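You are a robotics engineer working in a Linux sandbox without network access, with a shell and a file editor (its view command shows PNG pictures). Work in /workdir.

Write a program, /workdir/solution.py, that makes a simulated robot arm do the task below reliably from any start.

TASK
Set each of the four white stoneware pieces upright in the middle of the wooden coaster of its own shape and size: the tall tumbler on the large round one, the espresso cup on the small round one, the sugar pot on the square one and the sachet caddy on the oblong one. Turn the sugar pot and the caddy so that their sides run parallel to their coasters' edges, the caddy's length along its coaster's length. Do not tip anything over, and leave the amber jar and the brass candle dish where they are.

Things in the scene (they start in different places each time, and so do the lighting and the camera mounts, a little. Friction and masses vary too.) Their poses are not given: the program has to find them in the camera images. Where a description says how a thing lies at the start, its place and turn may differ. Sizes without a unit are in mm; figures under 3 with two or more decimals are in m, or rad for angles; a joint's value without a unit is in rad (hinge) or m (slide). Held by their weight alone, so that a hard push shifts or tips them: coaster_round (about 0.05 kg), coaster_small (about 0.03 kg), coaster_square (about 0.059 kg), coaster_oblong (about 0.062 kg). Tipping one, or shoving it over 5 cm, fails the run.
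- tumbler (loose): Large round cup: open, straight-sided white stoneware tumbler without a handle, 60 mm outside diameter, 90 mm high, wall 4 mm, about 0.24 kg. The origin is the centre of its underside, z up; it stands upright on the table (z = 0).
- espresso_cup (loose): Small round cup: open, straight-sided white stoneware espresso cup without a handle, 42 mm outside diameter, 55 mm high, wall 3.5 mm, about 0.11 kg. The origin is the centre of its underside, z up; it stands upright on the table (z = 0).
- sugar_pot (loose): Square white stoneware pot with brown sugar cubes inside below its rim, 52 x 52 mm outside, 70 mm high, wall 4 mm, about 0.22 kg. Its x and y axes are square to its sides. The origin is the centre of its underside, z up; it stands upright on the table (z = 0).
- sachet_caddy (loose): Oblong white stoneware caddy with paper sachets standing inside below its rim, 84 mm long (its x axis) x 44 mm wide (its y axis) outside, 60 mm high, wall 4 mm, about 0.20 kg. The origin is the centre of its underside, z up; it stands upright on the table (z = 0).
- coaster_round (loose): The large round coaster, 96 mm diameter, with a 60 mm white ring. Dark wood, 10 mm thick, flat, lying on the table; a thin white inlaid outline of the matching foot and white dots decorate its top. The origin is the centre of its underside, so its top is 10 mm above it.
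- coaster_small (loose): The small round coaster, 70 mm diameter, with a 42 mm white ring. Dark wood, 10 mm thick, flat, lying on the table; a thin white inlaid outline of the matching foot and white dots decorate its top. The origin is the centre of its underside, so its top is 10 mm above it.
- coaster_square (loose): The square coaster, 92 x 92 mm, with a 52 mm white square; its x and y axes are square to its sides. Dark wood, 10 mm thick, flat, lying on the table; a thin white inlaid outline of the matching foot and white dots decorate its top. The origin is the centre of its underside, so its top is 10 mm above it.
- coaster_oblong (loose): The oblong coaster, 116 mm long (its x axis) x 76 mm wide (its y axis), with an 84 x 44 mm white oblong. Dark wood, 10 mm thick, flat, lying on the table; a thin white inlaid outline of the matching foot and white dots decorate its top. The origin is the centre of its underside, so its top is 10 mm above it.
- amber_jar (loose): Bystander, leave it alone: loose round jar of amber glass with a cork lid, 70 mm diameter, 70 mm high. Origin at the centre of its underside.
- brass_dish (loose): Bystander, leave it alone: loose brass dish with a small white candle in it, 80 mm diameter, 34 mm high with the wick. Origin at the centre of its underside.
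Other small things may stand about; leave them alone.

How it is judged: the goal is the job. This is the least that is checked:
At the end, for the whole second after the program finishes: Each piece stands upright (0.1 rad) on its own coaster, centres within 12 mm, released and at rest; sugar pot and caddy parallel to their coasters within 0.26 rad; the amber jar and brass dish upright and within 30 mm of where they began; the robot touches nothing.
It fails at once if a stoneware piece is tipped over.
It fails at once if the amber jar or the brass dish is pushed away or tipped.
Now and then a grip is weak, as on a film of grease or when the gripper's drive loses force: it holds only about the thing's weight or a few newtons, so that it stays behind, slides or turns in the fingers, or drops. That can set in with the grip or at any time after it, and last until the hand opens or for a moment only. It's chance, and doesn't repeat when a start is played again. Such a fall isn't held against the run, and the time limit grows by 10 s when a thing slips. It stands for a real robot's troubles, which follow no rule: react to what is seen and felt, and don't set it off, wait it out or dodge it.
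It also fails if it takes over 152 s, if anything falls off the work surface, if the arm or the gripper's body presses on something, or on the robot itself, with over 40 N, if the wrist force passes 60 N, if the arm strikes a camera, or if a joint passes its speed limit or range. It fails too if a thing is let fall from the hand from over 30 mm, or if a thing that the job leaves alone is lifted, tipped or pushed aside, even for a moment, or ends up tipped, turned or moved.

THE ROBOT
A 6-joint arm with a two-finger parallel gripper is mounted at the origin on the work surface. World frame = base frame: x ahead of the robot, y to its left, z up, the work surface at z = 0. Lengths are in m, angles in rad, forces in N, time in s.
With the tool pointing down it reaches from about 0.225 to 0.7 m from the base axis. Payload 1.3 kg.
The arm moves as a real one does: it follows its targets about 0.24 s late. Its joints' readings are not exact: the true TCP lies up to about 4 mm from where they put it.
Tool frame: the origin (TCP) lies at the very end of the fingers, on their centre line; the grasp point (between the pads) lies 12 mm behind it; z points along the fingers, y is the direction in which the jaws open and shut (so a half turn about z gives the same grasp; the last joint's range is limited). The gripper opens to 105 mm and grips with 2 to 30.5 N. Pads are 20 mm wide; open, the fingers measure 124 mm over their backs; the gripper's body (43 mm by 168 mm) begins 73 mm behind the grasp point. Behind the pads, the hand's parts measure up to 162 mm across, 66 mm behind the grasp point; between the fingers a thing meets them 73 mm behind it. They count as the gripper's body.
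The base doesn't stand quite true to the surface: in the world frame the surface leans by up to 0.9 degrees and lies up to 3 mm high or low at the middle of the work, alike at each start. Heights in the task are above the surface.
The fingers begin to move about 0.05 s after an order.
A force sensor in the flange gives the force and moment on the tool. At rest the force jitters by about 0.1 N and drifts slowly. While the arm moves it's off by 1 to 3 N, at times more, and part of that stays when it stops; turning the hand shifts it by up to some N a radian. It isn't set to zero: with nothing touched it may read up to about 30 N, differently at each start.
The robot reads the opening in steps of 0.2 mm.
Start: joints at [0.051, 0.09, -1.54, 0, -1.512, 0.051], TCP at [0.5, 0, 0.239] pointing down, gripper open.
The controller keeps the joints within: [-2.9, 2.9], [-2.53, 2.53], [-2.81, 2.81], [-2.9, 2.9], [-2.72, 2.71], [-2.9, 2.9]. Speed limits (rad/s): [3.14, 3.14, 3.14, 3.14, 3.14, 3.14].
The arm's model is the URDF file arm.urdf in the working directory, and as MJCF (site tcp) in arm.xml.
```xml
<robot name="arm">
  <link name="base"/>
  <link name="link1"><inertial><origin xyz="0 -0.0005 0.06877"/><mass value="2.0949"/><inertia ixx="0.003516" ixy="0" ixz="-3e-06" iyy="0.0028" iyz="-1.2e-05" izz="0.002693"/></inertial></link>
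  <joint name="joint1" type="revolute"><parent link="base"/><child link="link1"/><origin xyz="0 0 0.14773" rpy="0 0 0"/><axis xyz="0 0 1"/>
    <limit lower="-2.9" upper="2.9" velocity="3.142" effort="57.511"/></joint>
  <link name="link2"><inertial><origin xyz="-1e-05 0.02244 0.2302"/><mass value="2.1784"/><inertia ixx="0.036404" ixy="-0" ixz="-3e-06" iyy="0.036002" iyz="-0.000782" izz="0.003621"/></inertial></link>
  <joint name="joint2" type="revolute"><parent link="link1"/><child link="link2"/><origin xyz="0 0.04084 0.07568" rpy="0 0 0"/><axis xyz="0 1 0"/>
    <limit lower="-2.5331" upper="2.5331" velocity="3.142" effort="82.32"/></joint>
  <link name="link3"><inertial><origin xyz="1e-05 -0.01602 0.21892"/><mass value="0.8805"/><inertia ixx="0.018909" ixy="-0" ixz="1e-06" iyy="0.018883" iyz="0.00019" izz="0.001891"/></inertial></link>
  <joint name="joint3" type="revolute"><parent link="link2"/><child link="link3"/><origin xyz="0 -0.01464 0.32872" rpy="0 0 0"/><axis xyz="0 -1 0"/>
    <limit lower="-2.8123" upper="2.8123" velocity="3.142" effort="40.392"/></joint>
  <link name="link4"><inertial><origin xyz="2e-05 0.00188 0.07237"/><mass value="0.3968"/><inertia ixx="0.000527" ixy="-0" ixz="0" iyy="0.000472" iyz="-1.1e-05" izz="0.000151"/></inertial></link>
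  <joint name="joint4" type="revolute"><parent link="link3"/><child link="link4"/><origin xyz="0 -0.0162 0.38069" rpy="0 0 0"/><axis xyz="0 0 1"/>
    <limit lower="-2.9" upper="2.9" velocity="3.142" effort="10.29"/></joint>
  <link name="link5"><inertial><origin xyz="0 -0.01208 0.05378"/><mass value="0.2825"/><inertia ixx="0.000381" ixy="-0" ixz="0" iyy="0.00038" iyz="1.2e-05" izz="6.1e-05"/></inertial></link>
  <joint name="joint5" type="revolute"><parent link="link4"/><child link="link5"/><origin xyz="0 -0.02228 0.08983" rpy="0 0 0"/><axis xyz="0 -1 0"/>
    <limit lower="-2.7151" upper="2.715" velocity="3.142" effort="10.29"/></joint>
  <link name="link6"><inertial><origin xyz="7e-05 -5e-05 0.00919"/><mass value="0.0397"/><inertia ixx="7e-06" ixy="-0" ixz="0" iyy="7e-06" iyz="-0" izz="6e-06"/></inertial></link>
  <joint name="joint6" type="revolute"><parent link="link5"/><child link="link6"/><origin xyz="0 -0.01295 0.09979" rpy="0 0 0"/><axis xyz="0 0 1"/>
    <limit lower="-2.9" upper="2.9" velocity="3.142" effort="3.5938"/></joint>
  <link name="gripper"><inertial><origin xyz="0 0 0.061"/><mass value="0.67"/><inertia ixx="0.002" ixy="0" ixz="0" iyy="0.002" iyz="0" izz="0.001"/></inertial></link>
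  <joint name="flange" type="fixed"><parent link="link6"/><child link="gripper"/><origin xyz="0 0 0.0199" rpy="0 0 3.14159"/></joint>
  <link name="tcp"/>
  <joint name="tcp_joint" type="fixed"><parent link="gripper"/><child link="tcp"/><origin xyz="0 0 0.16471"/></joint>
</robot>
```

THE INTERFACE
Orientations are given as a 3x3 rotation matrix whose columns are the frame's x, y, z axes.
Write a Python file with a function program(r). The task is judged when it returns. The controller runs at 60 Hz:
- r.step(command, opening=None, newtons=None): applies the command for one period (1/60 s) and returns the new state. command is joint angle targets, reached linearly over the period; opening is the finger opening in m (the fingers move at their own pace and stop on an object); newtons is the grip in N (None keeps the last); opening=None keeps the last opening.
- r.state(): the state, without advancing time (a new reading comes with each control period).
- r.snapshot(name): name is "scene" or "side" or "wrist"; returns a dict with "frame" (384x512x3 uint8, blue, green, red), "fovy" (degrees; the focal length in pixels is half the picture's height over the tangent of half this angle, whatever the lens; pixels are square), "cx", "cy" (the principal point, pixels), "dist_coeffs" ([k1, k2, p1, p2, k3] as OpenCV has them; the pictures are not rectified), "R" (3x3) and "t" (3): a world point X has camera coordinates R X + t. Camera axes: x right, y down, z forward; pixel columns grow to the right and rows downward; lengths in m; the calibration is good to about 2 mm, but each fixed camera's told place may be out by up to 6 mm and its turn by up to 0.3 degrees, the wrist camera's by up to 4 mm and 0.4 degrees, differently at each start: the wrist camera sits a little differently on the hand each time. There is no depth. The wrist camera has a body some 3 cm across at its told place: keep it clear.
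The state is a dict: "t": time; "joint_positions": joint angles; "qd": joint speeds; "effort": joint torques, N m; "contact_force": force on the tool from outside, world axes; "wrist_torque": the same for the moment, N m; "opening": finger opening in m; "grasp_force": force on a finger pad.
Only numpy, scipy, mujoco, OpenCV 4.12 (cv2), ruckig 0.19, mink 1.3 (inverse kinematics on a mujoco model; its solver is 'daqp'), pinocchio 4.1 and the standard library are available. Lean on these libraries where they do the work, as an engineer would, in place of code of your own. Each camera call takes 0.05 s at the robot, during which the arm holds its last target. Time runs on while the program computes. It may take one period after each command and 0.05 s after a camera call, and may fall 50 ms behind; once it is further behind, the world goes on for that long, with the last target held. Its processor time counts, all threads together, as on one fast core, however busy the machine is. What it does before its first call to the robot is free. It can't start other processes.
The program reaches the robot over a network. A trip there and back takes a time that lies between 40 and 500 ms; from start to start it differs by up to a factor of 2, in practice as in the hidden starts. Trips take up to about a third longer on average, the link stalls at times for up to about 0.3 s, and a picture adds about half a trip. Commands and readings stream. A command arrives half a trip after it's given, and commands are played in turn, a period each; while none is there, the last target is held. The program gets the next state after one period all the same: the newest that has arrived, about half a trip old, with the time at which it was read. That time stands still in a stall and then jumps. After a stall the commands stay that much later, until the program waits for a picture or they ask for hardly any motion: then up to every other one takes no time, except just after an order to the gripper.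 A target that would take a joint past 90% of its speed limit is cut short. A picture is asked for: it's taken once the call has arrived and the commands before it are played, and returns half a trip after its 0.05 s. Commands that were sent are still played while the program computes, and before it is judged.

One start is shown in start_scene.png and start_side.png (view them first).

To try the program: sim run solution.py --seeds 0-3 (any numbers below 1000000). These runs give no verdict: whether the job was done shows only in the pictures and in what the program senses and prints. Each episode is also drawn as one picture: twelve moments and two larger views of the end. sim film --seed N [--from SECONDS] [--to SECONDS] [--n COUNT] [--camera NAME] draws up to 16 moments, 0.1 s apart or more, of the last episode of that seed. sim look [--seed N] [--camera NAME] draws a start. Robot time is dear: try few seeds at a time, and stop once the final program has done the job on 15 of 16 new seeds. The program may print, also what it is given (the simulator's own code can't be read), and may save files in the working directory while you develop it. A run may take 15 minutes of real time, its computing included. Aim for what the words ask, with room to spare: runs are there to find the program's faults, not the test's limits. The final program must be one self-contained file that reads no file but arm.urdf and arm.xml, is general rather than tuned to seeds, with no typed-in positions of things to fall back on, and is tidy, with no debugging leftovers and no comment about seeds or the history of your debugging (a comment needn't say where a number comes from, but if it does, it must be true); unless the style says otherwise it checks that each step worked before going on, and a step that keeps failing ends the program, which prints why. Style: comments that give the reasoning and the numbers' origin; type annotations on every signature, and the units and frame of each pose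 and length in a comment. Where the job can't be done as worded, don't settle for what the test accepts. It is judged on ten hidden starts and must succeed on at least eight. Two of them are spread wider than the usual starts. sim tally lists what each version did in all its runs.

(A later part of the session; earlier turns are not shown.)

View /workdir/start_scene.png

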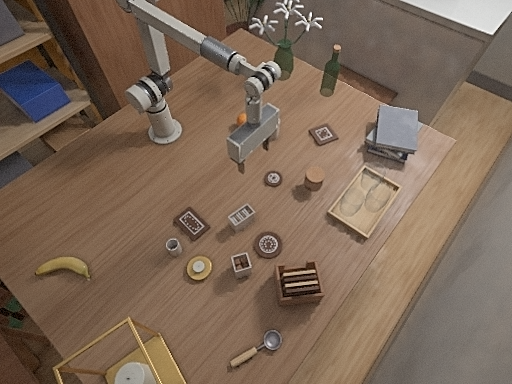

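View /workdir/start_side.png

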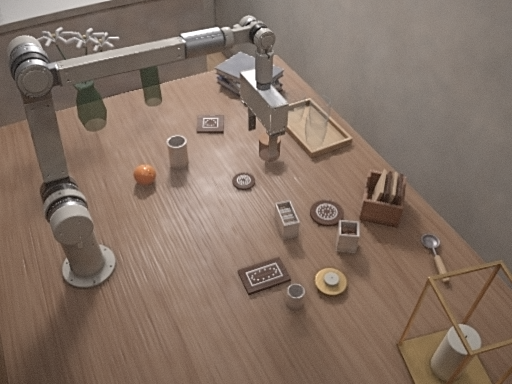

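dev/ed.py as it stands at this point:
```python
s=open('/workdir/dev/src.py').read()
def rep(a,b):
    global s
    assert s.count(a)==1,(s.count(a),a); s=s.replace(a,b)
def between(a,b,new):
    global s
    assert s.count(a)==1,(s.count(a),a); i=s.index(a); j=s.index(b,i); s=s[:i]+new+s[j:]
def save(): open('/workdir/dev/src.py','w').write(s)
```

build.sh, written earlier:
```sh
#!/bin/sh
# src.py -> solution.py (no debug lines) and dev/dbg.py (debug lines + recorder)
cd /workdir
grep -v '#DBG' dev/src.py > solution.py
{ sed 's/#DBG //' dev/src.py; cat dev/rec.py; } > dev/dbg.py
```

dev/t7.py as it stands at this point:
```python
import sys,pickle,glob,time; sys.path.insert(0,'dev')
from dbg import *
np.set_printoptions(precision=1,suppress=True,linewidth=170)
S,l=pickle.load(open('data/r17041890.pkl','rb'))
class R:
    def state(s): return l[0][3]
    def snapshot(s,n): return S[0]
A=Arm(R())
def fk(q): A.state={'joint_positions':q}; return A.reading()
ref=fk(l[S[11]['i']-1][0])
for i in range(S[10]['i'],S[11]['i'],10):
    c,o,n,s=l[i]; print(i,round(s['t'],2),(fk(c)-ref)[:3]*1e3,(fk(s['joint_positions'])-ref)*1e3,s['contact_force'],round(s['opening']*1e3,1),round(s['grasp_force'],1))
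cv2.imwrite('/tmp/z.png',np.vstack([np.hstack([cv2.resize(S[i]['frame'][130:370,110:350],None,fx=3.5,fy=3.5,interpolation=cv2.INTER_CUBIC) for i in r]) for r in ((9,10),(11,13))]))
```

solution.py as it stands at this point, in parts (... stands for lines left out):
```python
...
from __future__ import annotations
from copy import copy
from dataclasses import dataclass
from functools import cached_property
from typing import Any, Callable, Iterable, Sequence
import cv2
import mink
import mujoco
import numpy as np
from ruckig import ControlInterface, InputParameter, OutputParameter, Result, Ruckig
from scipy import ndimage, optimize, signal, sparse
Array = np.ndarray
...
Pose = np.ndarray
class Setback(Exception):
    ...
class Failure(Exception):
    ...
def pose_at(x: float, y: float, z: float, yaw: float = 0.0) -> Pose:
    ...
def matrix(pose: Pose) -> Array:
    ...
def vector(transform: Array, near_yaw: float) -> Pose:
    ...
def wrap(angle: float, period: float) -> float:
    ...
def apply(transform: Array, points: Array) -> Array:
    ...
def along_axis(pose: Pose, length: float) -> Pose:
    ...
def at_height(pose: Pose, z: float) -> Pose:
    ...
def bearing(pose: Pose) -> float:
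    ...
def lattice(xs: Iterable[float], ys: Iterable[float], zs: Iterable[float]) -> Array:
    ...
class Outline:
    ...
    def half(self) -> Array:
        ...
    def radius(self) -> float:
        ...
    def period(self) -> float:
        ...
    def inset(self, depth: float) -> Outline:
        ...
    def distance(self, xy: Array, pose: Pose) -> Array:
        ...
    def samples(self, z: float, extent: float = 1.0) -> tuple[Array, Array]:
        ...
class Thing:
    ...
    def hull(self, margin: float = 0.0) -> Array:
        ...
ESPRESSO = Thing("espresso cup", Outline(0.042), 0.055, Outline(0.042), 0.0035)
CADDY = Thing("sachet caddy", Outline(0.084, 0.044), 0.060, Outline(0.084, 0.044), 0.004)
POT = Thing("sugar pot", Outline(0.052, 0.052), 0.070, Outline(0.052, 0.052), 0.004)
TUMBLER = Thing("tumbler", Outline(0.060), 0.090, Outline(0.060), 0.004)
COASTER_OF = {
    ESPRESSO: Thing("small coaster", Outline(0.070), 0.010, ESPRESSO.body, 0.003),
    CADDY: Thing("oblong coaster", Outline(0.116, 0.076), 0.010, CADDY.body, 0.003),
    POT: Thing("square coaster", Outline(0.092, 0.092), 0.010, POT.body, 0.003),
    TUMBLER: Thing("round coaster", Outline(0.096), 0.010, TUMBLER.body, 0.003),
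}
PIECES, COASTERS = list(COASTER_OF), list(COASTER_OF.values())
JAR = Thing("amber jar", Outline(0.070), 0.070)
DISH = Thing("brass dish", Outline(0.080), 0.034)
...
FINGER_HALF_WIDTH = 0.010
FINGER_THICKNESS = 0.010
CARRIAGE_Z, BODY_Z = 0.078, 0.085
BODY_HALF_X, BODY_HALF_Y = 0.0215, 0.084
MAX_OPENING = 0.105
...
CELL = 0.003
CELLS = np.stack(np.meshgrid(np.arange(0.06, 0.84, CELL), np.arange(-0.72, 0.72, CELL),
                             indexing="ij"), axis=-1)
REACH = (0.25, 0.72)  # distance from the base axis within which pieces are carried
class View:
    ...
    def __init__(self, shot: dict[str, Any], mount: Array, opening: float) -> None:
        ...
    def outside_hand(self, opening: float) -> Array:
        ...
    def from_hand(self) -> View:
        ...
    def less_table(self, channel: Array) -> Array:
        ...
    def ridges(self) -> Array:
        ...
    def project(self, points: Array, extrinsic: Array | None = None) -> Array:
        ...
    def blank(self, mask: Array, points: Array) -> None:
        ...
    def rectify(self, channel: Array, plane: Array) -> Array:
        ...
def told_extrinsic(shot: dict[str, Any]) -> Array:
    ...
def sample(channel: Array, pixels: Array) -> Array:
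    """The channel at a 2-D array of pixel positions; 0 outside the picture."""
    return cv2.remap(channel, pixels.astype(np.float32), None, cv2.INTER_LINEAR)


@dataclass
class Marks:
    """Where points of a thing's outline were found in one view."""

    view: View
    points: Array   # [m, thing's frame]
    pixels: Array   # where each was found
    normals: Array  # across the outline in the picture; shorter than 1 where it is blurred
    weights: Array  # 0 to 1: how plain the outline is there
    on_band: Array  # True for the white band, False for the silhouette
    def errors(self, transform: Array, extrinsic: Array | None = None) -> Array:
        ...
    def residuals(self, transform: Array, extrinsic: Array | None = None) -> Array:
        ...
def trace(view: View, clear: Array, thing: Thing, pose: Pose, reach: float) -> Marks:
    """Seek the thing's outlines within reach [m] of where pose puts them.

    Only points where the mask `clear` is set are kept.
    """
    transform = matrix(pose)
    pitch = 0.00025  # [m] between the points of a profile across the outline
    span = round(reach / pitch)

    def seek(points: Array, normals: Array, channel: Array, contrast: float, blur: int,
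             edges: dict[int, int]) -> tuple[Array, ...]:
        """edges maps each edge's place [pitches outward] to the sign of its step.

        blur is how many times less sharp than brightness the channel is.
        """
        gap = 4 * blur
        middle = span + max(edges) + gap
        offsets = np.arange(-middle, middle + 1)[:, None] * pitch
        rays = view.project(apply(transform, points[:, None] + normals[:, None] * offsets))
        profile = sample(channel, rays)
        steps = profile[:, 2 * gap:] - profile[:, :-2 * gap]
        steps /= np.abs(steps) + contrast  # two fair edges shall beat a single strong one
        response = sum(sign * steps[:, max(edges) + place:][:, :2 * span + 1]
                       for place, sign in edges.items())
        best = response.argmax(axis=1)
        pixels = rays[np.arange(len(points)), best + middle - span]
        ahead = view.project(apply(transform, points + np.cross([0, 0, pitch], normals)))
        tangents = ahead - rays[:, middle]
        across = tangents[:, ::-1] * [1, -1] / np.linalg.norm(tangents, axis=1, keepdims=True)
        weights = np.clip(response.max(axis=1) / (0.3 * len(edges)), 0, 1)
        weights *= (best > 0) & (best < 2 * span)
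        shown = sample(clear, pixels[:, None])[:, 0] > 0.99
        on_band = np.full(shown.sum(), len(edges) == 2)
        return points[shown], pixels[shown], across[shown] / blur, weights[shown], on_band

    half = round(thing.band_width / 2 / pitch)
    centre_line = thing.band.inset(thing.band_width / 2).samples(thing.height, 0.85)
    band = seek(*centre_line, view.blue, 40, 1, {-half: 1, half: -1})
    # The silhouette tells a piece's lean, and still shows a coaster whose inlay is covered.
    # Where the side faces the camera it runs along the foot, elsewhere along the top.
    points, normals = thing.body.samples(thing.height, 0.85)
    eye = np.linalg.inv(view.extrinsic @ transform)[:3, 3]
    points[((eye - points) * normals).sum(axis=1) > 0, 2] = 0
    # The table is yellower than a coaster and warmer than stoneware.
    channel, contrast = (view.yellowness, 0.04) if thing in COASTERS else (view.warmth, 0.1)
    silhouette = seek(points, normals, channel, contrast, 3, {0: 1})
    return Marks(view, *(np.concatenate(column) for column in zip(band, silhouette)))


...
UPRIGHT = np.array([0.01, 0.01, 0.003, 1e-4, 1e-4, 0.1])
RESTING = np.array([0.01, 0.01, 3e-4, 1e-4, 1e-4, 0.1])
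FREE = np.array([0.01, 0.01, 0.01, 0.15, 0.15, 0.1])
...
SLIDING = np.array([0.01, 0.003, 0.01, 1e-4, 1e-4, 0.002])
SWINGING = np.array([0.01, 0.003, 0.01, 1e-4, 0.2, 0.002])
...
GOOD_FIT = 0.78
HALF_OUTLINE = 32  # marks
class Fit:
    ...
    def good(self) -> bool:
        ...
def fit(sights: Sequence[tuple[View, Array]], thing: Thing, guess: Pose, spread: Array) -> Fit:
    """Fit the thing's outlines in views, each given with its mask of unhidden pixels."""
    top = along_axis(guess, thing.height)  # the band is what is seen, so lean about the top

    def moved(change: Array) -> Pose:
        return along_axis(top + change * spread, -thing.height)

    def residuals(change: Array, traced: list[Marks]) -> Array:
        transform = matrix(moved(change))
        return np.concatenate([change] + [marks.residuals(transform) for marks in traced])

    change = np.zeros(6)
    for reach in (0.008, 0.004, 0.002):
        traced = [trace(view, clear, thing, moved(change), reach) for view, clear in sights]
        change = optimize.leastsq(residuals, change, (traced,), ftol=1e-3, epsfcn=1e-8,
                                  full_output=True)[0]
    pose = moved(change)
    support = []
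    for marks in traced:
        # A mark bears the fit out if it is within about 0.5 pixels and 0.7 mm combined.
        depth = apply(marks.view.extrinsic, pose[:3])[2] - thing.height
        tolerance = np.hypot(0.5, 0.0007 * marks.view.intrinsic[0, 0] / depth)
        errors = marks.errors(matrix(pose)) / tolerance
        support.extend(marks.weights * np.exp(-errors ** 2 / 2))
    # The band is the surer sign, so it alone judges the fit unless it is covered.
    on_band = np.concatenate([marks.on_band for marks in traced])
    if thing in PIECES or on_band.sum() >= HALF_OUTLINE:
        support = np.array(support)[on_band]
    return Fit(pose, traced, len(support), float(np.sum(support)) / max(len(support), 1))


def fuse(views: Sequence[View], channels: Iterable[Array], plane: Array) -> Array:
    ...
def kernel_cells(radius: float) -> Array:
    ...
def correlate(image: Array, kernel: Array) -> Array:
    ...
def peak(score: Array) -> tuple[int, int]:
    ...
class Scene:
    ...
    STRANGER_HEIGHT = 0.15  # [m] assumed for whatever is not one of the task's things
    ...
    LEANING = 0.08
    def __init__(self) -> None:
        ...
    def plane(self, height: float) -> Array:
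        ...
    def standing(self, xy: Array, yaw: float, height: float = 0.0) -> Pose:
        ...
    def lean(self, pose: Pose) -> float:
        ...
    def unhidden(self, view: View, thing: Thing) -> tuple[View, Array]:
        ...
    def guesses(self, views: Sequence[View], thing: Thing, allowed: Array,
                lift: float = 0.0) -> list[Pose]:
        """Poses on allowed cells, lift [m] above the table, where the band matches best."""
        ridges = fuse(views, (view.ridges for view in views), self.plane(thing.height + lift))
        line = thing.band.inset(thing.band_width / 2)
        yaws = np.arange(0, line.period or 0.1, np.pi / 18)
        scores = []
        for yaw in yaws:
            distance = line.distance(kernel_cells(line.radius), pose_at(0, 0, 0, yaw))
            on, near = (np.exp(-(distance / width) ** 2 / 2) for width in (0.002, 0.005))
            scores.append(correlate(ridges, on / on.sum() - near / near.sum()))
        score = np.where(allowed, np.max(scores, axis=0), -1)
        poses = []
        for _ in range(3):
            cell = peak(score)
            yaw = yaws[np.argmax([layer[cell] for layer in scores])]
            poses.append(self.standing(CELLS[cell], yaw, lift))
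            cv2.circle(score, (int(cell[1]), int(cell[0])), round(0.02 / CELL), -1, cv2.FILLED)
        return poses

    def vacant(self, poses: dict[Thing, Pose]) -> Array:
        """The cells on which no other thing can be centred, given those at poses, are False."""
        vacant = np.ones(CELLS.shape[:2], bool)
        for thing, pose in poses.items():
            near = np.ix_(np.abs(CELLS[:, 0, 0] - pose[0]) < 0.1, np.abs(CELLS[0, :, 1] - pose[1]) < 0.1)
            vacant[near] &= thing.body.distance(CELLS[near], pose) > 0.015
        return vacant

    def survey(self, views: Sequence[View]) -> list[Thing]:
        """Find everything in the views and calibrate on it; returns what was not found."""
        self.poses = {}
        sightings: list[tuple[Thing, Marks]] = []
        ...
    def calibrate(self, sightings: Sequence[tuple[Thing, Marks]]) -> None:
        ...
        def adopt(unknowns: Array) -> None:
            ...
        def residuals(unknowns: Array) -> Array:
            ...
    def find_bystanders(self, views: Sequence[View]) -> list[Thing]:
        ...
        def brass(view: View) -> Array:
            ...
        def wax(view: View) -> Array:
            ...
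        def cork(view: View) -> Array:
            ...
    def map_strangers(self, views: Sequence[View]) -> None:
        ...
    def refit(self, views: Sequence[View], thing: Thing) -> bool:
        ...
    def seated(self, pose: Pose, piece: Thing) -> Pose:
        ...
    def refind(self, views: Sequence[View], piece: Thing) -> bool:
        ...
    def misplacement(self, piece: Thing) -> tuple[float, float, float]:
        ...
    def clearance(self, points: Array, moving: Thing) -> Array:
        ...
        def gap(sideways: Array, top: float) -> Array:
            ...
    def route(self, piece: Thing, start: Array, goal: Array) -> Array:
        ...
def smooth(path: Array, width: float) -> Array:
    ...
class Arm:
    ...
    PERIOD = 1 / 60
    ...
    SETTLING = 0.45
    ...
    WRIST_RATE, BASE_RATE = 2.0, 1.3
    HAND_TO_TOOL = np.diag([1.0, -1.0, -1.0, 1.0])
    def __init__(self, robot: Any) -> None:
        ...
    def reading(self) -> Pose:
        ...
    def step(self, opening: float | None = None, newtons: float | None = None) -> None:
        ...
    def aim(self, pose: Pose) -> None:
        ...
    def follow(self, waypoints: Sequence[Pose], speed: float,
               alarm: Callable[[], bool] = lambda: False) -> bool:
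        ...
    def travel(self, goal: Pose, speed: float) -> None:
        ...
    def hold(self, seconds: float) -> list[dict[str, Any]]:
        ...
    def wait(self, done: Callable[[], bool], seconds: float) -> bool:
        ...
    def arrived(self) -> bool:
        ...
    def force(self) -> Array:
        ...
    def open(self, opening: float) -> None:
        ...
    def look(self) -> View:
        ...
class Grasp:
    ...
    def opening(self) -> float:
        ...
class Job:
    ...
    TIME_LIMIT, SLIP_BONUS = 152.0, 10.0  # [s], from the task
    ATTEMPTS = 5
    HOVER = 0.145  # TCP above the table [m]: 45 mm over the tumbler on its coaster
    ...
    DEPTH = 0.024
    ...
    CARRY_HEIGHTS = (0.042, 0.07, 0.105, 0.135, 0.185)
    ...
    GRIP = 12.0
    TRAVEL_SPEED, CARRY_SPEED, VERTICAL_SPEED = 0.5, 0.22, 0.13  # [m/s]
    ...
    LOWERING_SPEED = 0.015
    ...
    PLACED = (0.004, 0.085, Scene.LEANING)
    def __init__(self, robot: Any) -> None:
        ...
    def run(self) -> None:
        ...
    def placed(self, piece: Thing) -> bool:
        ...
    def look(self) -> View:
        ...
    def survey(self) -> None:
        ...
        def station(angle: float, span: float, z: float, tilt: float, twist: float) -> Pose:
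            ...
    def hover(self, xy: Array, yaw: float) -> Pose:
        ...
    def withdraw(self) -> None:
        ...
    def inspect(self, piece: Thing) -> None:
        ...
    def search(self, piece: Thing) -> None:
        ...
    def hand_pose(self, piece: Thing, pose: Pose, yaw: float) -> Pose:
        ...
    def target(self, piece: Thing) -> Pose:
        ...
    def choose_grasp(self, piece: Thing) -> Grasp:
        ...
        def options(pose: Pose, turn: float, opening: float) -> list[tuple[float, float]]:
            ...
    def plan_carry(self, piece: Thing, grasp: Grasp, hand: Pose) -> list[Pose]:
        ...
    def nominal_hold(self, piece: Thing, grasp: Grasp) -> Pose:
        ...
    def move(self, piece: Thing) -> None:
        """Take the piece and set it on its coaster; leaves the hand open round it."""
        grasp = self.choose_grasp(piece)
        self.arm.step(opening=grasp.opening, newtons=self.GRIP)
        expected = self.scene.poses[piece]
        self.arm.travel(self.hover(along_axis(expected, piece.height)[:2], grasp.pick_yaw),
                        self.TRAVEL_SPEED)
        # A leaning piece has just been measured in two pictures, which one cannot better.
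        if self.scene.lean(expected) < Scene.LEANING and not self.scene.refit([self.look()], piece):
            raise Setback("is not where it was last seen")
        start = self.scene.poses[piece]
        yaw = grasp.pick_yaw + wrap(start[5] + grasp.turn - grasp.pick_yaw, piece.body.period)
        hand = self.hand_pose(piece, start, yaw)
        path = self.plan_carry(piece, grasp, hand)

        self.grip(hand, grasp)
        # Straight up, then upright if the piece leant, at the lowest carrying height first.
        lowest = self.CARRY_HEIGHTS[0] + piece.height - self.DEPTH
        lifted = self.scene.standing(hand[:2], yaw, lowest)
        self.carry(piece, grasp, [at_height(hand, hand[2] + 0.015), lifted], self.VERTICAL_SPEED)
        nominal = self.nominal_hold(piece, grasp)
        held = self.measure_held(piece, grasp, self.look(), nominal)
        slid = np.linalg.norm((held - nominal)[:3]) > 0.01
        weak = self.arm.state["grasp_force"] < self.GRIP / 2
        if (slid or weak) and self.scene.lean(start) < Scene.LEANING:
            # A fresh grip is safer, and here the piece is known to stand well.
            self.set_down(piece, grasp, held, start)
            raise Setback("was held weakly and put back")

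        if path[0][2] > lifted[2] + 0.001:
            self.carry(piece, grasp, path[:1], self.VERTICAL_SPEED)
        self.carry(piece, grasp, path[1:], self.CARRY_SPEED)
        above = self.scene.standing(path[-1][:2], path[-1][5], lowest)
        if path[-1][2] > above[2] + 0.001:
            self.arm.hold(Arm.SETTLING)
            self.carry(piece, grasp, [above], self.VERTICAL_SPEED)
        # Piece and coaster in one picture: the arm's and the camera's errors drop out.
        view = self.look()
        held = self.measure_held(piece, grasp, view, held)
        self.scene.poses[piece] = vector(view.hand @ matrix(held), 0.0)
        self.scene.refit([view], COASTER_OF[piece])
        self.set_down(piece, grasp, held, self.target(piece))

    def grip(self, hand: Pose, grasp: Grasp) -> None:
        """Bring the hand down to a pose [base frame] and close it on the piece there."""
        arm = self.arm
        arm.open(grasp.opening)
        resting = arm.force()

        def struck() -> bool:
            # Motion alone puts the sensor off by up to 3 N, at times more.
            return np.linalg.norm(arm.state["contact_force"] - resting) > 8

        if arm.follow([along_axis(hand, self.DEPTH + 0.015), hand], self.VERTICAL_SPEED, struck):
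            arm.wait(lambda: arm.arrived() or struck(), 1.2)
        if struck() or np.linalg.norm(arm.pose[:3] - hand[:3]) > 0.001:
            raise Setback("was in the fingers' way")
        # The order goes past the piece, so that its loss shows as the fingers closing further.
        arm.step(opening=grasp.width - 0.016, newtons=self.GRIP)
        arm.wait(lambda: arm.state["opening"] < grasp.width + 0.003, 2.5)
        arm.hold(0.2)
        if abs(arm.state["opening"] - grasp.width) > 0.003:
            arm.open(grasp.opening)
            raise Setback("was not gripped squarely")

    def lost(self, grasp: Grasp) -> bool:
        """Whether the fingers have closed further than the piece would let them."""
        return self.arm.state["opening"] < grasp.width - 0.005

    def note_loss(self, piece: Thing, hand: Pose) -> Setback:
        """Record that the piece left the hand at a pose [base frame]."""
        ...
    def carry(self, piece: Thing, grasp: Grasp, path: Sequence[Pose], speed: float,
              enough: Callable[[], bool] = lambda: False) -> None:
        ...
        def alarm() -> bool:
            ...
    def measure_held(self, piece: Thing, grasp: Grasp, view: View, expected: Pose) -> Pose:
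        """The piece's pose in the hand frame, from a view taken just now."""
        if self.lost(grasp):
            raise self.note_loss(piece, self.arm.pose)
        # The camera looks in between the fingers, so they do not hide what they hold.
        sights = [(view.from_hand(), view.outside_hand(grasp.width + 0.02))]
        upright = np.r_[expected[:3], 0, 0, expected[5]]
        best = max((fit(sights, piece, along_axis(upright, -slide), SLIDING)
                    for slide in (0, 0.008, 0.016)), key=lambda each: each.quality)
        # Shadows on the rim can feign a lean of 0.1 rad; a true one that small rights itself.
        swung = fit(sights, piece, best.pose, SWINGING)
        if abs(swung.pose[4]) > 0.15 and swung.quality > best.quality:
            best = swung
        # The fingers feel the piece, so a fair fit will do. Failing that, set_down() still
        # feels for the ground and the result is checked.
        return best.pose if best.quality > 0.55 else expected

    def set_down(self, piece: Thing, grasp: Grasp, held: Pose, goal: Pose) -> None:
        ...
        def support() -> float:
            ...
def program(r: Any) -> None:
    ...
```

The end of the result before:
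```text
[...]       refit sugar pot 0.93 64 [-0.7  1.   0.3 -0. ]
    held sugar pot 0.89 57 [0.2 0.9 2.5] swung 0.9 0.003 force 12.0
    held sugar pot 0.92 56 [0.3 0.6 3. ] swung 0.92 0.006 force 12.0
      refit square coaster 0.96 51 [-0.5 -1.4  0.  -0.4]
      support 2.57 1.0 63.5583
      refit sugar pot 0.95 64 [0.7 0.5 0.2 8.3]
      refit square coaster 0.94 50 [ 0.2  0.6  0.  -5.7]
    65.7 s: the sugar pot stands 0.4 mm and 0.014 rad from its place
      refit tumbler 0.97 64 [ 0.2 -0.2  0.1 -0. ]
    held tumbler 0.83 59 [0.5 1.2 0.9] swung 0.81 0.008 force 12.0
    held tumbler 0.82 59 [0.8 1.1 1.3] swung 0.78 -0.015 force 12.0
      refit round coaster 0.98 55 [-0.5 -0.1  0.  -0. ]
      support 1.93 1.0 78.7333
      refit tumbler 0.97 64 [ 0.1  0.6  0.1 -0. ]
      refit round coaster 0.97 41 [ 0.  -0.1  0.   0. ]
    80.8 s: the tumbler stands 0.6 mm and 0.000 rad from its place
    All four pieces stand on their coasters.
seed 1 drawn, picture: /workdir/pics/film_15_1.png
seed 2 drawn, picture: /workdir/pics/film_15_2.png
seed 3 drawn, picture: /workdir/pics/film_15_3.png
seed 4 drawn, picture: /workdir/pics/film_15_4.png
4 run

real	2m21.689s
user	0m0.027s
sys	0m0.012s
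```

```bash
cd /workdir; sed -i 's/name=f.data\/r{int(_tm.time()\*1000)%100000000}.pkl./import uuid; name=f"data\/r{int(_tm.time())%1000000}{uuid.uuid4().hex[:3]}.pkl"/' dev/rec.py; tail -4 dev/rec.py; python - <<'E'
import pickle
S,l=pickle.load(open('/workdir/data/r17669468.pkl','rb')); print(len(S),l[-1][3]['t'])
S,l=pickle.load(open('/workdir/data/r17669522.pkl','rb'))
import numpy as np; np.set_printoptions(precision=1,suppress=True)
for c,o,n,s in l[::5]:
    if 50.5<s['t']<53.5 or 61<s['t']<63.5: print(round(s['t'],2),s['contact_force'],round(s['opening']*1e3,1),round(s['grasp_force'],1))
E
cat > dev/t8.py <<'E'
import sys,pickle,glob,time; sys.path.insert(0,'dev')
from dbg import *
np.set_printoptions(precision=1,suppress=True,linewidth=170)
S,l=pickle.load(open(sys.argv[1],'rb'))
class R:
    def state(s): return l[0][3]
    def snapshot(s,n): return S[0]
A=Arm(R()); op=lambda x:l[min(x['i'],len(l)-1)][3]['opening']
V=[View(x,A.mount,op(x)) for x in S[:8]]; sc=Scene(); sc.survey(V)
i=int(sys.argv[2]); pc=PIECES[int(sys.argv[3])]
v=View(S[i],A.mount,op(S[i])); v.extrinsic=sc.correction@v.told
r=fit([(v,v.clear)],pc,sc.poses[pc],FREE); print(r.quality,(r.pose-sc.poses[pc])*1e3)
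ims=[np.exp(v.logs),np.dstack([128+v.warmth*300]*3)]; out=[]
for im in ims:
    im=cv2.resize(np.clip(im,0,255).astype(np.uint8)[90:290,140:340],None,fx=4,fy=4,interpolation=cv2.INTER_CUBIC); m=r.marks[0]
    for u,w,b in zip(m.pixels,m.weights,m.on_band): cv2.circle(im,tuple(((u-[140,90]+.5)*4).astype(int).tolist()),2,(255*int(b),0,int(255*w)),-1)
    out.append(im)
cv2.imwrite('/tmp/z.png',np.hstack(out))
E
python dev/t8.py data/r17041890.pkl 12 1
```

View /tmp/z.png

```text
def program(r):
    R=_Rec(r); import uuid; name=f"data/r{int(_tm.time())%1000000}{uuid.uuid4().hex[:3]}.pkl"; print(name)
    try: _program(R)
    finally: _pk.dump((R.shots,R.log),open(name,'wb'))
30 100.3333
50.56 [ -0.6  -4.9 -22.1] 73.9 0.0
50.69 [ -0.3  -4.5 -22.1] 73.9 0.0
50.77 [ -0.4  -4.5 -21.9] 73.9 0.0
50.85 [ -0.1  -4.4 -22.1] 73.9 0.0
50.94 [ -0.5  -4.3 -22. ] 73.9 0.0
51.02 [ -0.7  -4.7 -21.7] 73.9 0.0
51.11 [ -0.4  -4.4 -21.9] 73.9 0.0
51.2 [ -0.5  -4.7 -22. ] 72.4 0.0
51.27 [ -0.2  -4.6 -21.9] 61.5 0.0
51.34 [ -0.1  -4.4 -21.1] 51.8 12.0
51.42 [ -0.3  -4.1 -21. ] 51.8 12.0
51.52 [ -0.1  -4.2 -21.4] 52.1 5.9
51.61 [ -0.3  -4.2 -21.6] 52.1 5.1
51.65 [ -0.   -4.4 -21.6] 52.1 5.1
51.73 [ -0.3  -4.2 -21.3] 52.1 5.1
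51.86 [ -0.4  -3.8 -21.9] 52.1 5.1
51.93 [ -0.3  -3.9 -22. ] 52.1 5.1
52.02 [ -0.3  -4.  -21.6] 52.1 5.1
52.09 [  0.5  -3.6 -21.9] 52.1 5.1
52.17 [  0.5  -3.7 -21.9] 52.1 5.1
52.24 [ -0.1  -4.  -23.3] 52.1 5.1
52.36 [ -0.2  -5.6 -23.4] 52.1 5.1
52.44 [ -0.5  -4.9 -23.7] 51.8 5.1
52.52 [  0.1  -4.5 -22.6] 39.4 0.0
52.61 [ -0.7  -4.7 -22.5] 36.7 0.0
52.69 [ -0.6  -5.2 -22.6] 36.2 0.0
52.76 [ -0.5  -5.1 -22.8] 36.0 0.0
53.26 [ -0.6  -4.5 -22.9] 36.0 0.0
53.27 [ -0.5  -4.6 -23.2] 36.0 0.0
53.36 [ -0.5  -4.8 -22.9] 36.0 0.0
53.48 [ -0.6  -4.8 -23.3] 36.0 0.0
61.04 [ -0.5  -5.  -22.2] 73.9 0.0
61.13 [ -0.6  -4.9 -22.1] 73.9 0.0
61.21 [ -0.2  -4.8 -22. ] 71.4 0.0
61.29 [ -0.5  -4.7 -21.8] 56.5 0.0
61.37 [ -0.5  -4.9 -21.2] 51.8 12.0
61.43 [ -0.2  -4.4 -21.7] 51.8 12.0
61.52 [ -0.3  -4.9 -21.5] 52.1 5.3
61.6 [ -0.6  -4.5 -21.8] 52.1 4.1
61.68 [ -0.5  -4.5 -21.6] 52.1 4.1
61.78 [ -0.3  -4.6 -21.7] 52.1 4.1
61.86 [ -0.6  -4.3 -22.1] 52.1 4.1
61.94 [ -0.6  -4.7 -21.6] 52.1 4.1
62.06 [ -0.1  -4.5 -22. ] 52.1 4.1
62.08 [ -0.2  -4.6 -22.4] 52.1 4.1
62.17 [  0.3  -4.5 -22.3] 52.1 4.1
62.27 [ -0.4  -4.5 -23.7] 52.1 4.1
62.36 [ -0.1  -4.8 -23.5] 52.1 4.1
62.46 [  0.   -5.  -23.1] 51.8 4.1
62.54 [ -0.7  -4.3 -22.1] 39.9 0.0
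62.62 [ -0.5  -4.8 -22.4] 37.0 0.0
62.7 [ -0.6  -5.  -22.9] 36.2 0.0
62.81 [ -0.3  -4.5 -23. ] 36.0 0.0
63.33 [  0.2  -4.3 -22.6] 36.0 0.0
63.4 [ -0.2  -4.6 -23. ] 36.0 0.0
brass dish [ 0.6 -0. ] 0.3539633121101958 0.0 [0.2 0.2]
amber jar [0.4 0.4] 0.4176325236125635 0.15 [0.3 0.4]
0.8884531762783286 [   5.8    2.1   -3.8   51.3 -128.6   -4. ]
```

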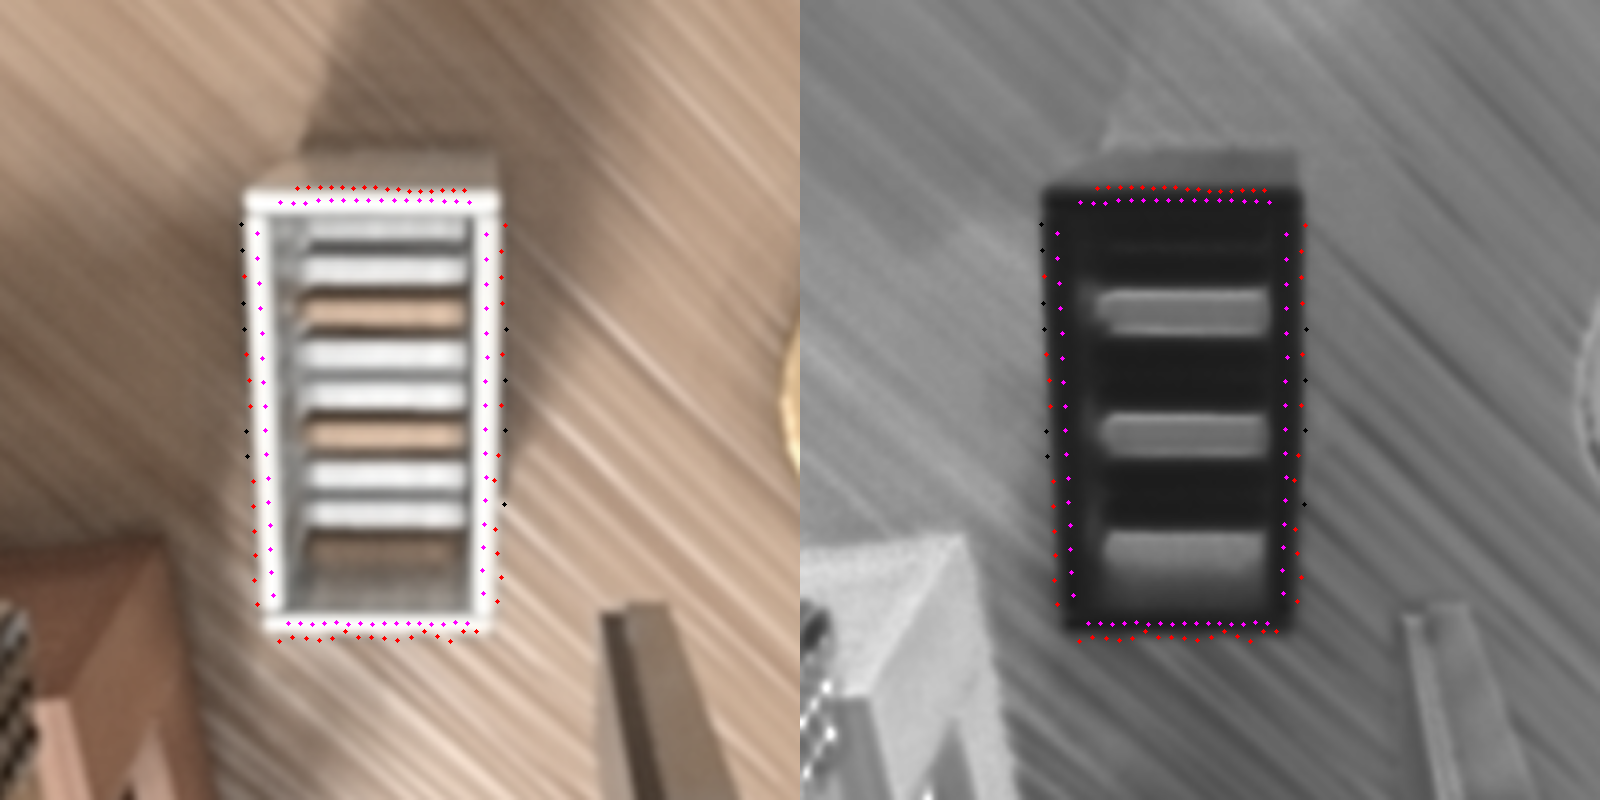

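```bash
cd /workdir; cat > dev/t9.py <<'E'
import sys,pickle,glob,time; sys.path.insert(0,'dev')
import dbg
from dbg import *
np.set_printoptions(precision=1,suppress=True,linewidth=170)
T=dbg.trace
def rimonly(view,clear,thing,pose,reach):
    m=T(view,clear,thing,pose,reach)
    if thing in PIECES: k=m.on_band; m=Marks(view,m.points[k],m.pixels[k],m.normals[k],m.weights[k],m.on_band[k])
    return m
for f in sorted(glob.glob('data/r*.pkl')):
    S,l=pickle.load(open(f,'rb'))
    class R:
        def state(s): return l[0][3]
        def snapshot(s,n): return S[0]
    A=Arm(R()); st=lambda x:l[min(x['i'],len(l)-1)][3]; op=lambda x:st(x)['opening']
    dbg.trace=rimonly
    V=[View(x,A.mount,op(x)) for x in S[:8]]; sc=Scene(); sc.survey(V); print(f,sc.surface*1e3)
    for x in S[8:]:
        if st(x)['grasp_force']<1: continue
        pc=PIECES[int(np.argmin(np.abs(np.array([.0415,.044,.052,.0595])-op(x))))]
        v=View(x,A.mount,op(x)); v.extrinsic=sc.correction@v.told; sights=[(v.from_hand(),v.outside_hand(op(x)+.02))]; g=pose_at(0,0,.024-pc.height); txt=pc.name.ljust(13)
        for tr in (T,rimonly):
            dbg.trace=tr
            b=max((fit(sights,pc,along_axis(g,-s),SLIDING) for s in (0,.008,.016)),key=lambda e:e.quality); w=fit(sights,pc,b.pose,SWINGING)
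            txt+=f' | {b.quality:.2f} {str((b.pose-g)[:3]*1e3):18} {w.quality:.2f} {w.pose[4]:6.3f}'
        print(txt)
E
python dev/t9.py | grep -v -E 'brass|amber'
```

```text
data/r17041890.pkl [ 0.   0.   2.5  8.4 -4.3  0. ]
espresso cup  | 0.91 [-0.1  0.6  0.7]   0.92  0.009 | 0.92 [-0.3  0.8  0.2]   0.93  0.019
espresso cup  | 0.79 [-0.5  0.7  0.3]   0.80  0.007 | 0.79 [-0.6  0.6  0.1]   0.80  0.044
sachet caddy  | 0.83 [1.3 0.5 0.9]      0.82  0.015 | 0.83 [1.3 0.5 0.8]      0.82 -0.009
data/r17042241.pkl [ 0.   0.   1.6  7.8 -3.3  0. ]
espresso cup  | 0.70 [-0.4  1.4  0.1]   0.70  0.001 | 0.71 [-0.4  1.5 -0. ]   0.75  0.054
espresso cup  | 0.74 [-0.8  1.4 -0.3]   0.71 -0.024 | 0.74 [-1.2  1.4 -0.9]   0.77  0.064
sachet caddy  | 0.91 [ 0.2  1.  -6.3]   0.91  0.009 | 0.91 [ 0.3  0.9 -6.3]   0.92  0.013
sachet caddy  | 0.90 [ 0.3  0.9 -6.3]   0.91  0.012 | 0.90 [ 0.3  0.9 -6.3]   0.91  0.020
sugar pot     | 0.87 [2.  1.1 2.5]      0.86 -0.001 | 0.87 [1.9 1.  2.2]      0.90  0.029
sugar pot     | 0.81 [1.7 0.9 2. ]      0.86  0.027 | 0.83 [1.8 1.1 2.1]      0.88  0.042
tumbler       | 0.87 [0.1 1.2 0.1]      0.87  0.005 | 0.87 [0.1 1.2 0.2]      0.86  0.001
tumbler       | 0.87 [0.3 1.2 0.5]      0.87  0.002 | 0.87 [0.2 1.3 0.3]      0.88  0.020
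data/r17669468.pkl [ 0.   0.   2.5  8.4 -4.3  0. ]
espresso cup  | 0.94 [-0.2  0.7  1.1]   0.94  0.010 | 0.95 [-0.2  0.8  1.1]   0.95  0.019
espresso cup  | 0.80 [-0.1  0.7  1.2]   0.80  0.000 | 0.80 [-0.1  0.7  1.2]   0.82  0.034
sachet caddy  | 0.87 [ 0.6  2.2 -4.3]   0.79 -0.038 | 0.89 [ 0.5  2.2 -4.3]   0.87  0.002
sachet caddy  | 0.73 [ 0.9  2.3 -3.7]   0.63 -0.040 | 0.73 [ 1.   2.2 -3.8]   0.65 -0.038
sugar pot     | 0.85 [0.4 0.8 2. ]      0.85  0.005 | 0.85 [0.3 0.9 1.8]      0.88  0.039
sugar pot     | 0.92 [0.6 0.3 2.4]      0.91  0.015 | 0.92 [0.5 0.4 2.3]      0.91  0.014
tumbler       | 0.84 [-0.7  1.1  0. ]   0.85  0.003 | 0.84 [-0.7  1.   0. ]   0.85  0.046
tumbler       | 0.77 [-0.8  1.3  0.1]   0.77  0.007 | 0.77 [-0.8  1.2 -0.1]   0.78  0.014
sachet caddy  | 0.82 [1.6 0.5 2.2]      0.81 -0.085 | 0.82 [1.7 0.5 2.4]      0.85 -0.017
sachet caddy  | 0.85 [1.7 0.5 2.1]      0.79 -0.099 | 0.85 [1.6 0.5 2. ]      0.85 -0.003
data/r17669522.pkl [ 0.   0.   3.7  8.1 -2.4  0. ]
espresso cup  | 0.85 [-1.3  0.7 -1.1]   0.84  0.003 | 0.85 [-0.7  0.7 -0.1]   0.84 -0.008
espresso cup  | 0.85 [-0.8  0.9 -0.2]   0.84  0.001 | 0.85 [-0.9  0.9 -0.3]   0.85 -0.009
sachet caddy  | 0.91 [0.7 0.4 1.2]      0.90 -0.004 | 0.90 [0.5 0.4 0.7]      0.91 -0.049
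sachet caddy  | 0.92 [0.4 0.3 2.4]      0.86 -0.087 | 0.93 [0.4 0.4 2.5]      0.91 -0.004
sugar pot     | 0.86 [-0.2  0.8  1.5]   0.86 -0.003 | 0.85 [-0.3  0.9  1.2]   0.89  0.039
sugar pot     | 0.83 [-0.1  0.8  1.6]   0.83  0.016 | 0.84 [0.  0.9 1.7]      0.81  0.125
tumbler       | 0.86 [-0.5  1.2  0.5]   0.81 -0.002 | 0.81 [-0.6  1.2  0.4]   0.83 -0.006
tumbler       | 0.81 [-0.8  1.1  0.1]   0.77 -0.021 | 0.79 [-0.8  1.3  0.1]   0.78  0.001
data/r17669524.pkl [ 0.   0.   2.4  8.7 -3.4  0. ]
espresso cup  | 0.95 [-0.4  0.8 -0.4]   0.95  0.013 | 0.95 [-0.2  0.8 -0.2]   0.95  0.018
espresso cup  | 0.88 [-0.2  0.6 -0.3]   0.88  0.007 | 0.89 [-0.5  0.7 -0.8]   0.89  0.029
sachet caddy  | 0.91 [0.3 0.6 1.4]      0.90  0.004 | 0.92 [0.3 0.6 1.4]      0.91 -0.011
sachet caddy  | 0.96 [0.2 0.5 0.9]      0.96  0.013 | 0.96 [0.3 0.5 1. ]      0.96  0.003
sugar pot     | 0.90 [0.2 0.9 2.6]      0.90  0.003 | 0.90 [0.1 1.  2.5]      0.92  0.020
sugar pot     | 0.92 [0.2 0.6 3. ]      0.92  0.007 | 0.94 [0.2 0.7 2.9]      0.93  0.023
tumbler       | 0.81 [0.5 1.2 1. ]      0.82  0.008 | 0.82 [0.6 1.2 1.1]      0.83  0.019
tumbler       | 0.83 [0.7 1.1 1.3]      0.80 -0.013 | 0.83 [0.7 1.1 1.3]      0.84  0.017
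```

```bash
cd /workdir; python - <<'E'
import sys; sys.path.insert(0,'dev')
from ed import *
between('''    band = seek(*centre_line''','''    return Marks(view, *''','''    found = [seek(*centre_line, view.blue, 40, 1, {-half: 1, half: -1})]
    if thing in COASTERS:
        # The edge from dark wood to yellower table still shows when a piece covers the inlay.
        # Where the coaster's side faces the camera, that edge is the lower one.
        points, normals = thing.body.samples(thing.height, 0.85)
        eye = np.linalg.inv(view.extrinsic @ transform)[:3, 3]
        points[((eye - points) * normals).sum(axis=1) > 0, 2] = 0
        found.append(seek(points, normals, view.yellowness, 0.04, 3, {0: 1}))
''')
rep("for column in zip(band, silhouette)","for column in zip(*found)")
rep("False for the silhouette","False for a coaster's outer edge")
rep("if thing in PIECES or on_band.sum() >= HALF_OUTLINE:","if on_band.sum() >= HALF_OUTLINE:")
rep("feign a lean of 0.1 rad;","feign a lean of about 0.1 rad;")
between('''        # The order goes past''','''    def lost(self''','''        for _ in range(3):
            # The order goes past the piece, so that its loss shows as the fingers closing further.
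            arm.step(opening=grasp.width - 0.016, newtons=self.GRIP)
            arm.wait(lambda: arm.state["opening"] < grasp.width + 0.003, 2.5)
            arm.hold(0.25)  # for the fingers to seat and the force to build
            square = abs(arm.state["opening"] - grasp.width) < 0.003
            if square and not self.weak():
                return
            arm.open(grasp.opening)
            if not square:
                raise Setback("was not gripped squarely")
            print(f"{arm.state['t']:.1f} s: the grip is weak and is taken anew")
        raise Setback("could not be gripped firmly")

    def weak(self) -> bool:
        """Whether the pads press much less than they were told to."""
        return self.arm.state["grasp_force"] < 0.6 * self.GRIP

''')
rep('''        weak = self.arm.state["grasp_force"] < self.GRIP / 2
        if (slid or weak) and''','''        if (slid or self.weak()) and''')
save()
E
cat > dev/inject.py <<'E'

# ---- development only: injected drops
import os as _os
_PLANS=PLANS
_Job=Job
class Job(_Job):
    def survey(self):
        super().survey()
        k=int(abs(self.scene.poses[ESPRESSO][0])*100)%len(_PLANS) if not isinstance(_PLANS,dict) else None
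        self.faults=dict(_PLANS if k is None else _PLANS[k]); print('faults',self.faults)
    def let_slip(self,grasp):
        arm=self.arm; plain=type(arm).step; n=[0]
        def step(opening=None,newtons=None):
            n[0]+=1
            if n[0]==1: opening=grasp.width+0.002
            if n[0]==14: opening=grasp.width-0.016; del arm.step
            plain(arm,opening,newtons)
        arm.step=step
    def carry(self,piece,grasp,path,speed,enough=lambda:False):
        f=self.faults.get(piece.name); co=COASTER_OF[piece]
        if speed==self.CARRY_SPEED and f in ('edge','mid','fastedge'):
            del self.faults[piece.name]; d=np.array([co.body.distance(p[:2],self.scene.poses[co]) for p in path])
            if f=='edge':
                k=np.argmax(d<0.006); super().carry(piece,grasp,path[:k+1],speed); self.arm.hold(.5); self.let_slip(grasp); self.arm.hold(.3); path=path[k+1:]
            else:
                at=path[len(path)//2] if f=='mid' else path[min(np.argmax(d<0.004)+3,len(path)-1)]; done=[]
                def enough():
                    if not done and np.linalg.norm((self.arm.pose-at)[:2])<0.008: done.append(1); self.let_slip(grasp)
                    return False
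        if speed==self.LOWERING_SPEED and f=='late':
            del self.faults[piece.name]; self.let_slip(grasp)
        super().carry(piece,grasp,path,speed,enough)
E
sh dev/build.sh
mk(){ { sed 's/#DBG //' dev/src.py; echo "PLANS=$2"; cat dev/inject.py dev/rec.py; } > dev/$1.py; }
mk inj1 "{'espresso cup':'edge','tumbler':'edge','sugar pot':'late'}"; mk inj2 "{'sachet caddy':'edge','sugar pot':'edge','tumbler':'mid'}"
(sim run dev/inj1.py --seeds 5-6 > /tmp/a.txt &  sim run dev/inj2.py --seeds 7-8 > /tmp/b.txt; wait); cat /tmp/a.txt /tmp/b.txt
```

```text
seed 5: ran (44.0 s, 1.02 s of it while the program computed)
  peaks (forces smoothed over 0.04 s; joint_speed as a share of its limit): {'wrist_N': 1.43, 'joint_speed': 0.61}
  printed:
    data/r217916eea.pkl
    brass dish [ 0.423 -0.177] 0.4092032832461614 0.01 [ 0.405 -0.201]
    amber jar [ 0.645 -0.126] 0.3086349824103686 0.08 [0.405 0.312]
    faults {'espresso cup': 'edge', 'tumbler': 'edge', 'sugar pot': 'late'}
      refit espresso cup 0.97 64 [-0.8 -0.  -0.   0.1]
    21.0 s: the espresso cup slipped out of the fingers
    refind espresso cup 0.98 128 [ 0.482 -0.047  0.005 -0.004 -0.042  0.001] 0.0006
      refit square coaster 0.94 128 [0.1 0.1 0.2 2.6]
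      refit espresso cup 0.98 64 [-0.6  0.  -0.  -0.2]
    held espresso cup 0.76 62 [-1.3  1.3 -0.4] swung 0.75 0.004 force 12.0
    35.1 s: the espresso cup slipped out of the fingers
    refind espresso cup 0.6 64 [ 0.49   0.205  0.03  -0.108 -0.254  0.001] 0.0237
    refind espresso cup 0.55 33 [ 0.604  0.083  0.013  0.085 -0.282  0.006] 0.0062
    refind espresso cup 0.61 128 [ 0.555  0.382 -0.012 -0.036 -0.007  0.048] -0.0209
    refind espresso cup 0.42 128 [ 0.574  0.059 -0.002 -0.16   0.203  0.003] -0.0084
    refind espresso cup 0.54 64 [ 0.483  0.203  0.033  0.064 -0.165  0.002] 0.0258
    refind espresso cup 0.92 128 [ 0.545  0.393 -0.033  0.023  0.099  0.202] -0.0415
    Stopped: cannot find the espresso cup standing; it may have fallen over.
seed 6: ran (32.83 s, 1.01 s of it while the program computed)
  peaks (forces smoothed over 0.04 s; joint_speed as a share of its limit): {'wrist_N': 1.9, 'joint_speed': 0.64}
  printed:
    data/r217916477.pkl
    brass dish [ 0.327 -0.246] 0.29915654068589126 0.01 [ 0.303 -0.264]
    amber jar [0.483 0.183] 0.4722380319877807 0.08 [0.288 0.213]
    faults {'espresso cup': 'edge', 'tumbler': 'edge', 'sugar pot': 'late'}
      refit espresso cup 0.97 64 [-1.2 -0.3  0.   0.4]
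    held espresso cup 0.72 62 [ 0.   1.3 -0.4] swung 0.71 0.004 force 12.0
    23.2 s: the espresso cup slipped out of the fingers
    refind espresso cup 0.95 128 [ 0.538 -0.431 -0.04  -0.072 -0.011 -0.004] -0.0404
    refind espresso cup 0.27 91 [ 0.612 -0.459  0.014  0.088  0.143 -0.001] 0.014
    refind espresso cup 0.28 55 [ 0.776 -0.354  0.009  0.03   0.218  0.004] 0.007
    refind espresso cup 0.4 64 [ 0.683 -0.119  0.01  -0.03  -0.001  0.   ] 0.0064
    refind espresso cup 0.28 86 [ 0.474 -0.171 -0.002  0.001  0.052  0.   ] -0.0037
    refind espresso cup 0.92 128 [ 0.534 -0.425 -0.041  0.052  0.07   0.197] -0.0407
    Stopped: cannot find the espresso cup standing; it may have fallen over.
seed 5 drawn, picture: /workdir/pics/film_18_5.png
seed 6 drawn, picture: /workdir/pics/film_18_6.png
2 run
seed 7: ran (48.8 s, 0.98 s of it while the program computed)
  peaks (forces smoothed over 0.04 s; joint_speed as a share of its limit): {'wrist_N': 4.0, 'joint_speed': 0.61}
  printed:
    data/r2179160d0.pkl
    brass dish [0.687 0.027] 0.36474777464598446 0.01 [ 0.687 -0.003]
    amber jar [0.639 0.186] 0.39523030565502715 0.13 [0.642 0.117]
    faults {'sachet caddy': 'edge', 'sugar pot': 'edge', 'tumbler': 'mid'}
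      refit espresso cup 0.97 64 [-0.3 -0.9 -0.  -0.1]
    held espresso cup 0.77 61 [-1.2  1.  -0.1] swung 0.77 -0.008 force 12.0
    held espresso cup 0.69 60 [-1.5  1.1 -0.7] swung 0.67 -0.023 force 12.0
      refit small coaster 0.94 60 [-0.9 -1.3 -0.  -0.3]
      support 0.64 1.0 25.35
      support 0.72 -0.2 26.1333
      support 0.49 -1.4 27.0167
      support 3.74 -2.6 27.9417
      refit espresso cup 0.96 64 [ 2.1  0.9 -0.1 -0.2]
      refit small coaster 0.89 46 [-0.1 -0.1 -0.   0. ]
    30.1 s: the espresso cup stands 2.4 mm and 0.000 rad from its place
      refit sachet caddy 0.86 64 [-0.4 -0.4  0.2 -1.5]
    held sachet caddy 0.97 40 [0.3 0.2 2.2] swung 0.97 -0.029 force 12.0
    39.5 s: the sachet caddy slipped out of the fingers
    refind sachet caddy 0.45 128 [ 0.517 -0.259  0.01  -0.017 -0.083  0.635] 0.008
    refind sachet caddy 0.5 128 [ 0.52  -0.29   0.022 -0.163  0.187  0.662] 0.0203
    refind sachet caddy 0.41 128 [ 0.55  -0.274  0.022 -0.139  0.008  0.655] 0.0196
    refind sachet caddy 0.45 128 [ 0.49  -0.411  0.023  0.181 -0.011  1.156] 0.0219
    refind sachet caddy 0.39 128 [ 0.484 -0.423  0.018  0.241 -0.028  1.156] 0.0168
    refind sachet caddy 0.47 84 [ 0.673 -0.243  0.015 -0.06  -0.169  2.674] 0.0123
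    Stopped: cannot find the sachet caddy standing; it may have fallen over.
seed 8: ran (76.02 s, 1.21 s of it while the program computed)
  peaks (forces smoothed over 0.04 s; joint_speed as a share of its limit): {'wrist_N': 4.09, 'joint_speed': 0.61}
  printed:
    data/r217916526.pkl
    brass dish [0.564 0.348] 0.3453502913929093 0.01 [0.588 0.33 ]
    amber jar [0.405 0.354] 0.32706616550531303 0.11 [0.414 0.285]
    faults {'sachet caddy': 'edge', 'sugar pot': 'edge', 'tumbler': 'mid'}
      refit espresso cup 0.97 64 [-0.3  0.2  0.   0.3]
    held espresso cup 0.82 59 [-0.2  1.4  1.7] swung 0.82 -0.049 force 12.0
    held espresso cup 0.73 59 [-0.4  1.4  1.5] swung 0.73 0.01 force 12.0
      refit small coaster 0.97 61 [-1.  -0.4 -0.  -0. ]
      support 0.72 1.0 26.0583
      support 3.48 -0.2 27.125
      refit espresso cup 0.97 64 [ 1.4 -0.1 -0.   0. ]
      refit small coaster 0.94 45 [ 0.2 -0.  -0.   0.1]
    29.4 s: the espresso cup stands 1.2 mm and 0.000 rad from its place
      refit sachet caddy 0.96 64 [-1.8 -0.2  0.2 -3.1]
    34.6 s: the grip is weak and is taken anew
    held sachet caddy 0.9 40 [0.8 0.5 2. ] swung 0.92 -0.067 force 12.0
    39.5 s: the sachet caddy slipped out of the fingers
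    refind sachet caddy 0.97 128 [ 0.651 -0.129  0.011 -0.117  0.061  0.39 ] 0.0072
      refit oblong coaster 0.93 128 [-0.9  0.   0.2 -3.5]
    held sachet caddy 0.94 39 [-0.1  0.7  0.5] swung 0.91 -0.004 force 12.0
    held sachet caddy 0.96 39 [-0.2  0.5  1. ] swung 0.97 -0.005 force 12.0
      refit oblong coaster 0.93 44 [-0.6 -0.2 -0.  -3.8]
      support 3.93 1.0 54.1167
      refit sachet caddy 0.95 64 [ 0.4  0.1 -0.  -0.4]
      refit oblong coaster 0.97 48 [ 0.5  0.2  0.  -1.4]
    56.4 s: the sachet caddy stands 0.1 mm and 0.001 rad from its place
      refit sugar pot 0.97 64 [-1.  -0.7  0.1 -2.2]
    held sugar pot 0.84 56 [-0.   0.7  1.6] swung 0.84 0.013 force 12.0
    65.3 s: the sugar pot slipped out of the fingers
    refind sugar pot 0.56 128 [ 0.698  0.093  0.026  0.376 -0.181  1.182] 0.0196
    refind sugar pot 0.36 93 [ 0.677  0.019  0.016 -0.091 -0.081  1.21 ] 0.0109
    refind sugar pot 0.29 128 [ 0.698  0.114  0.01   0.075 -0.077  1.175] 0.0038
    refind sugar pot 0.42 70 [ 0.532 -0.132  0.011  0.057 -0.037  0.086] 0.0085
    refind sugar pot 0.28 98 [ 0.599 -0.169 -0.     0.068 -0.025  1.187] -0.0034
    refind sugar pot 0.78 25 [ 0.776  0.33   0.011 -0.052 -0.013 -0.048] 0.003
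      refit small coaster 0.88 80 [-0.4 -1.1 -0.  -0.2]
      refit square coaster 0.99 128 [-0.9 -0.   0.   5.4]
    Stopped: the hand cannot reach [0.733 0.185 0.213].
seed 7 drawn, picture: /workdir/pics/film_19_7.png
seed 8 drawn, picture: /workdir/pics/film_19_8.png
2 run
```

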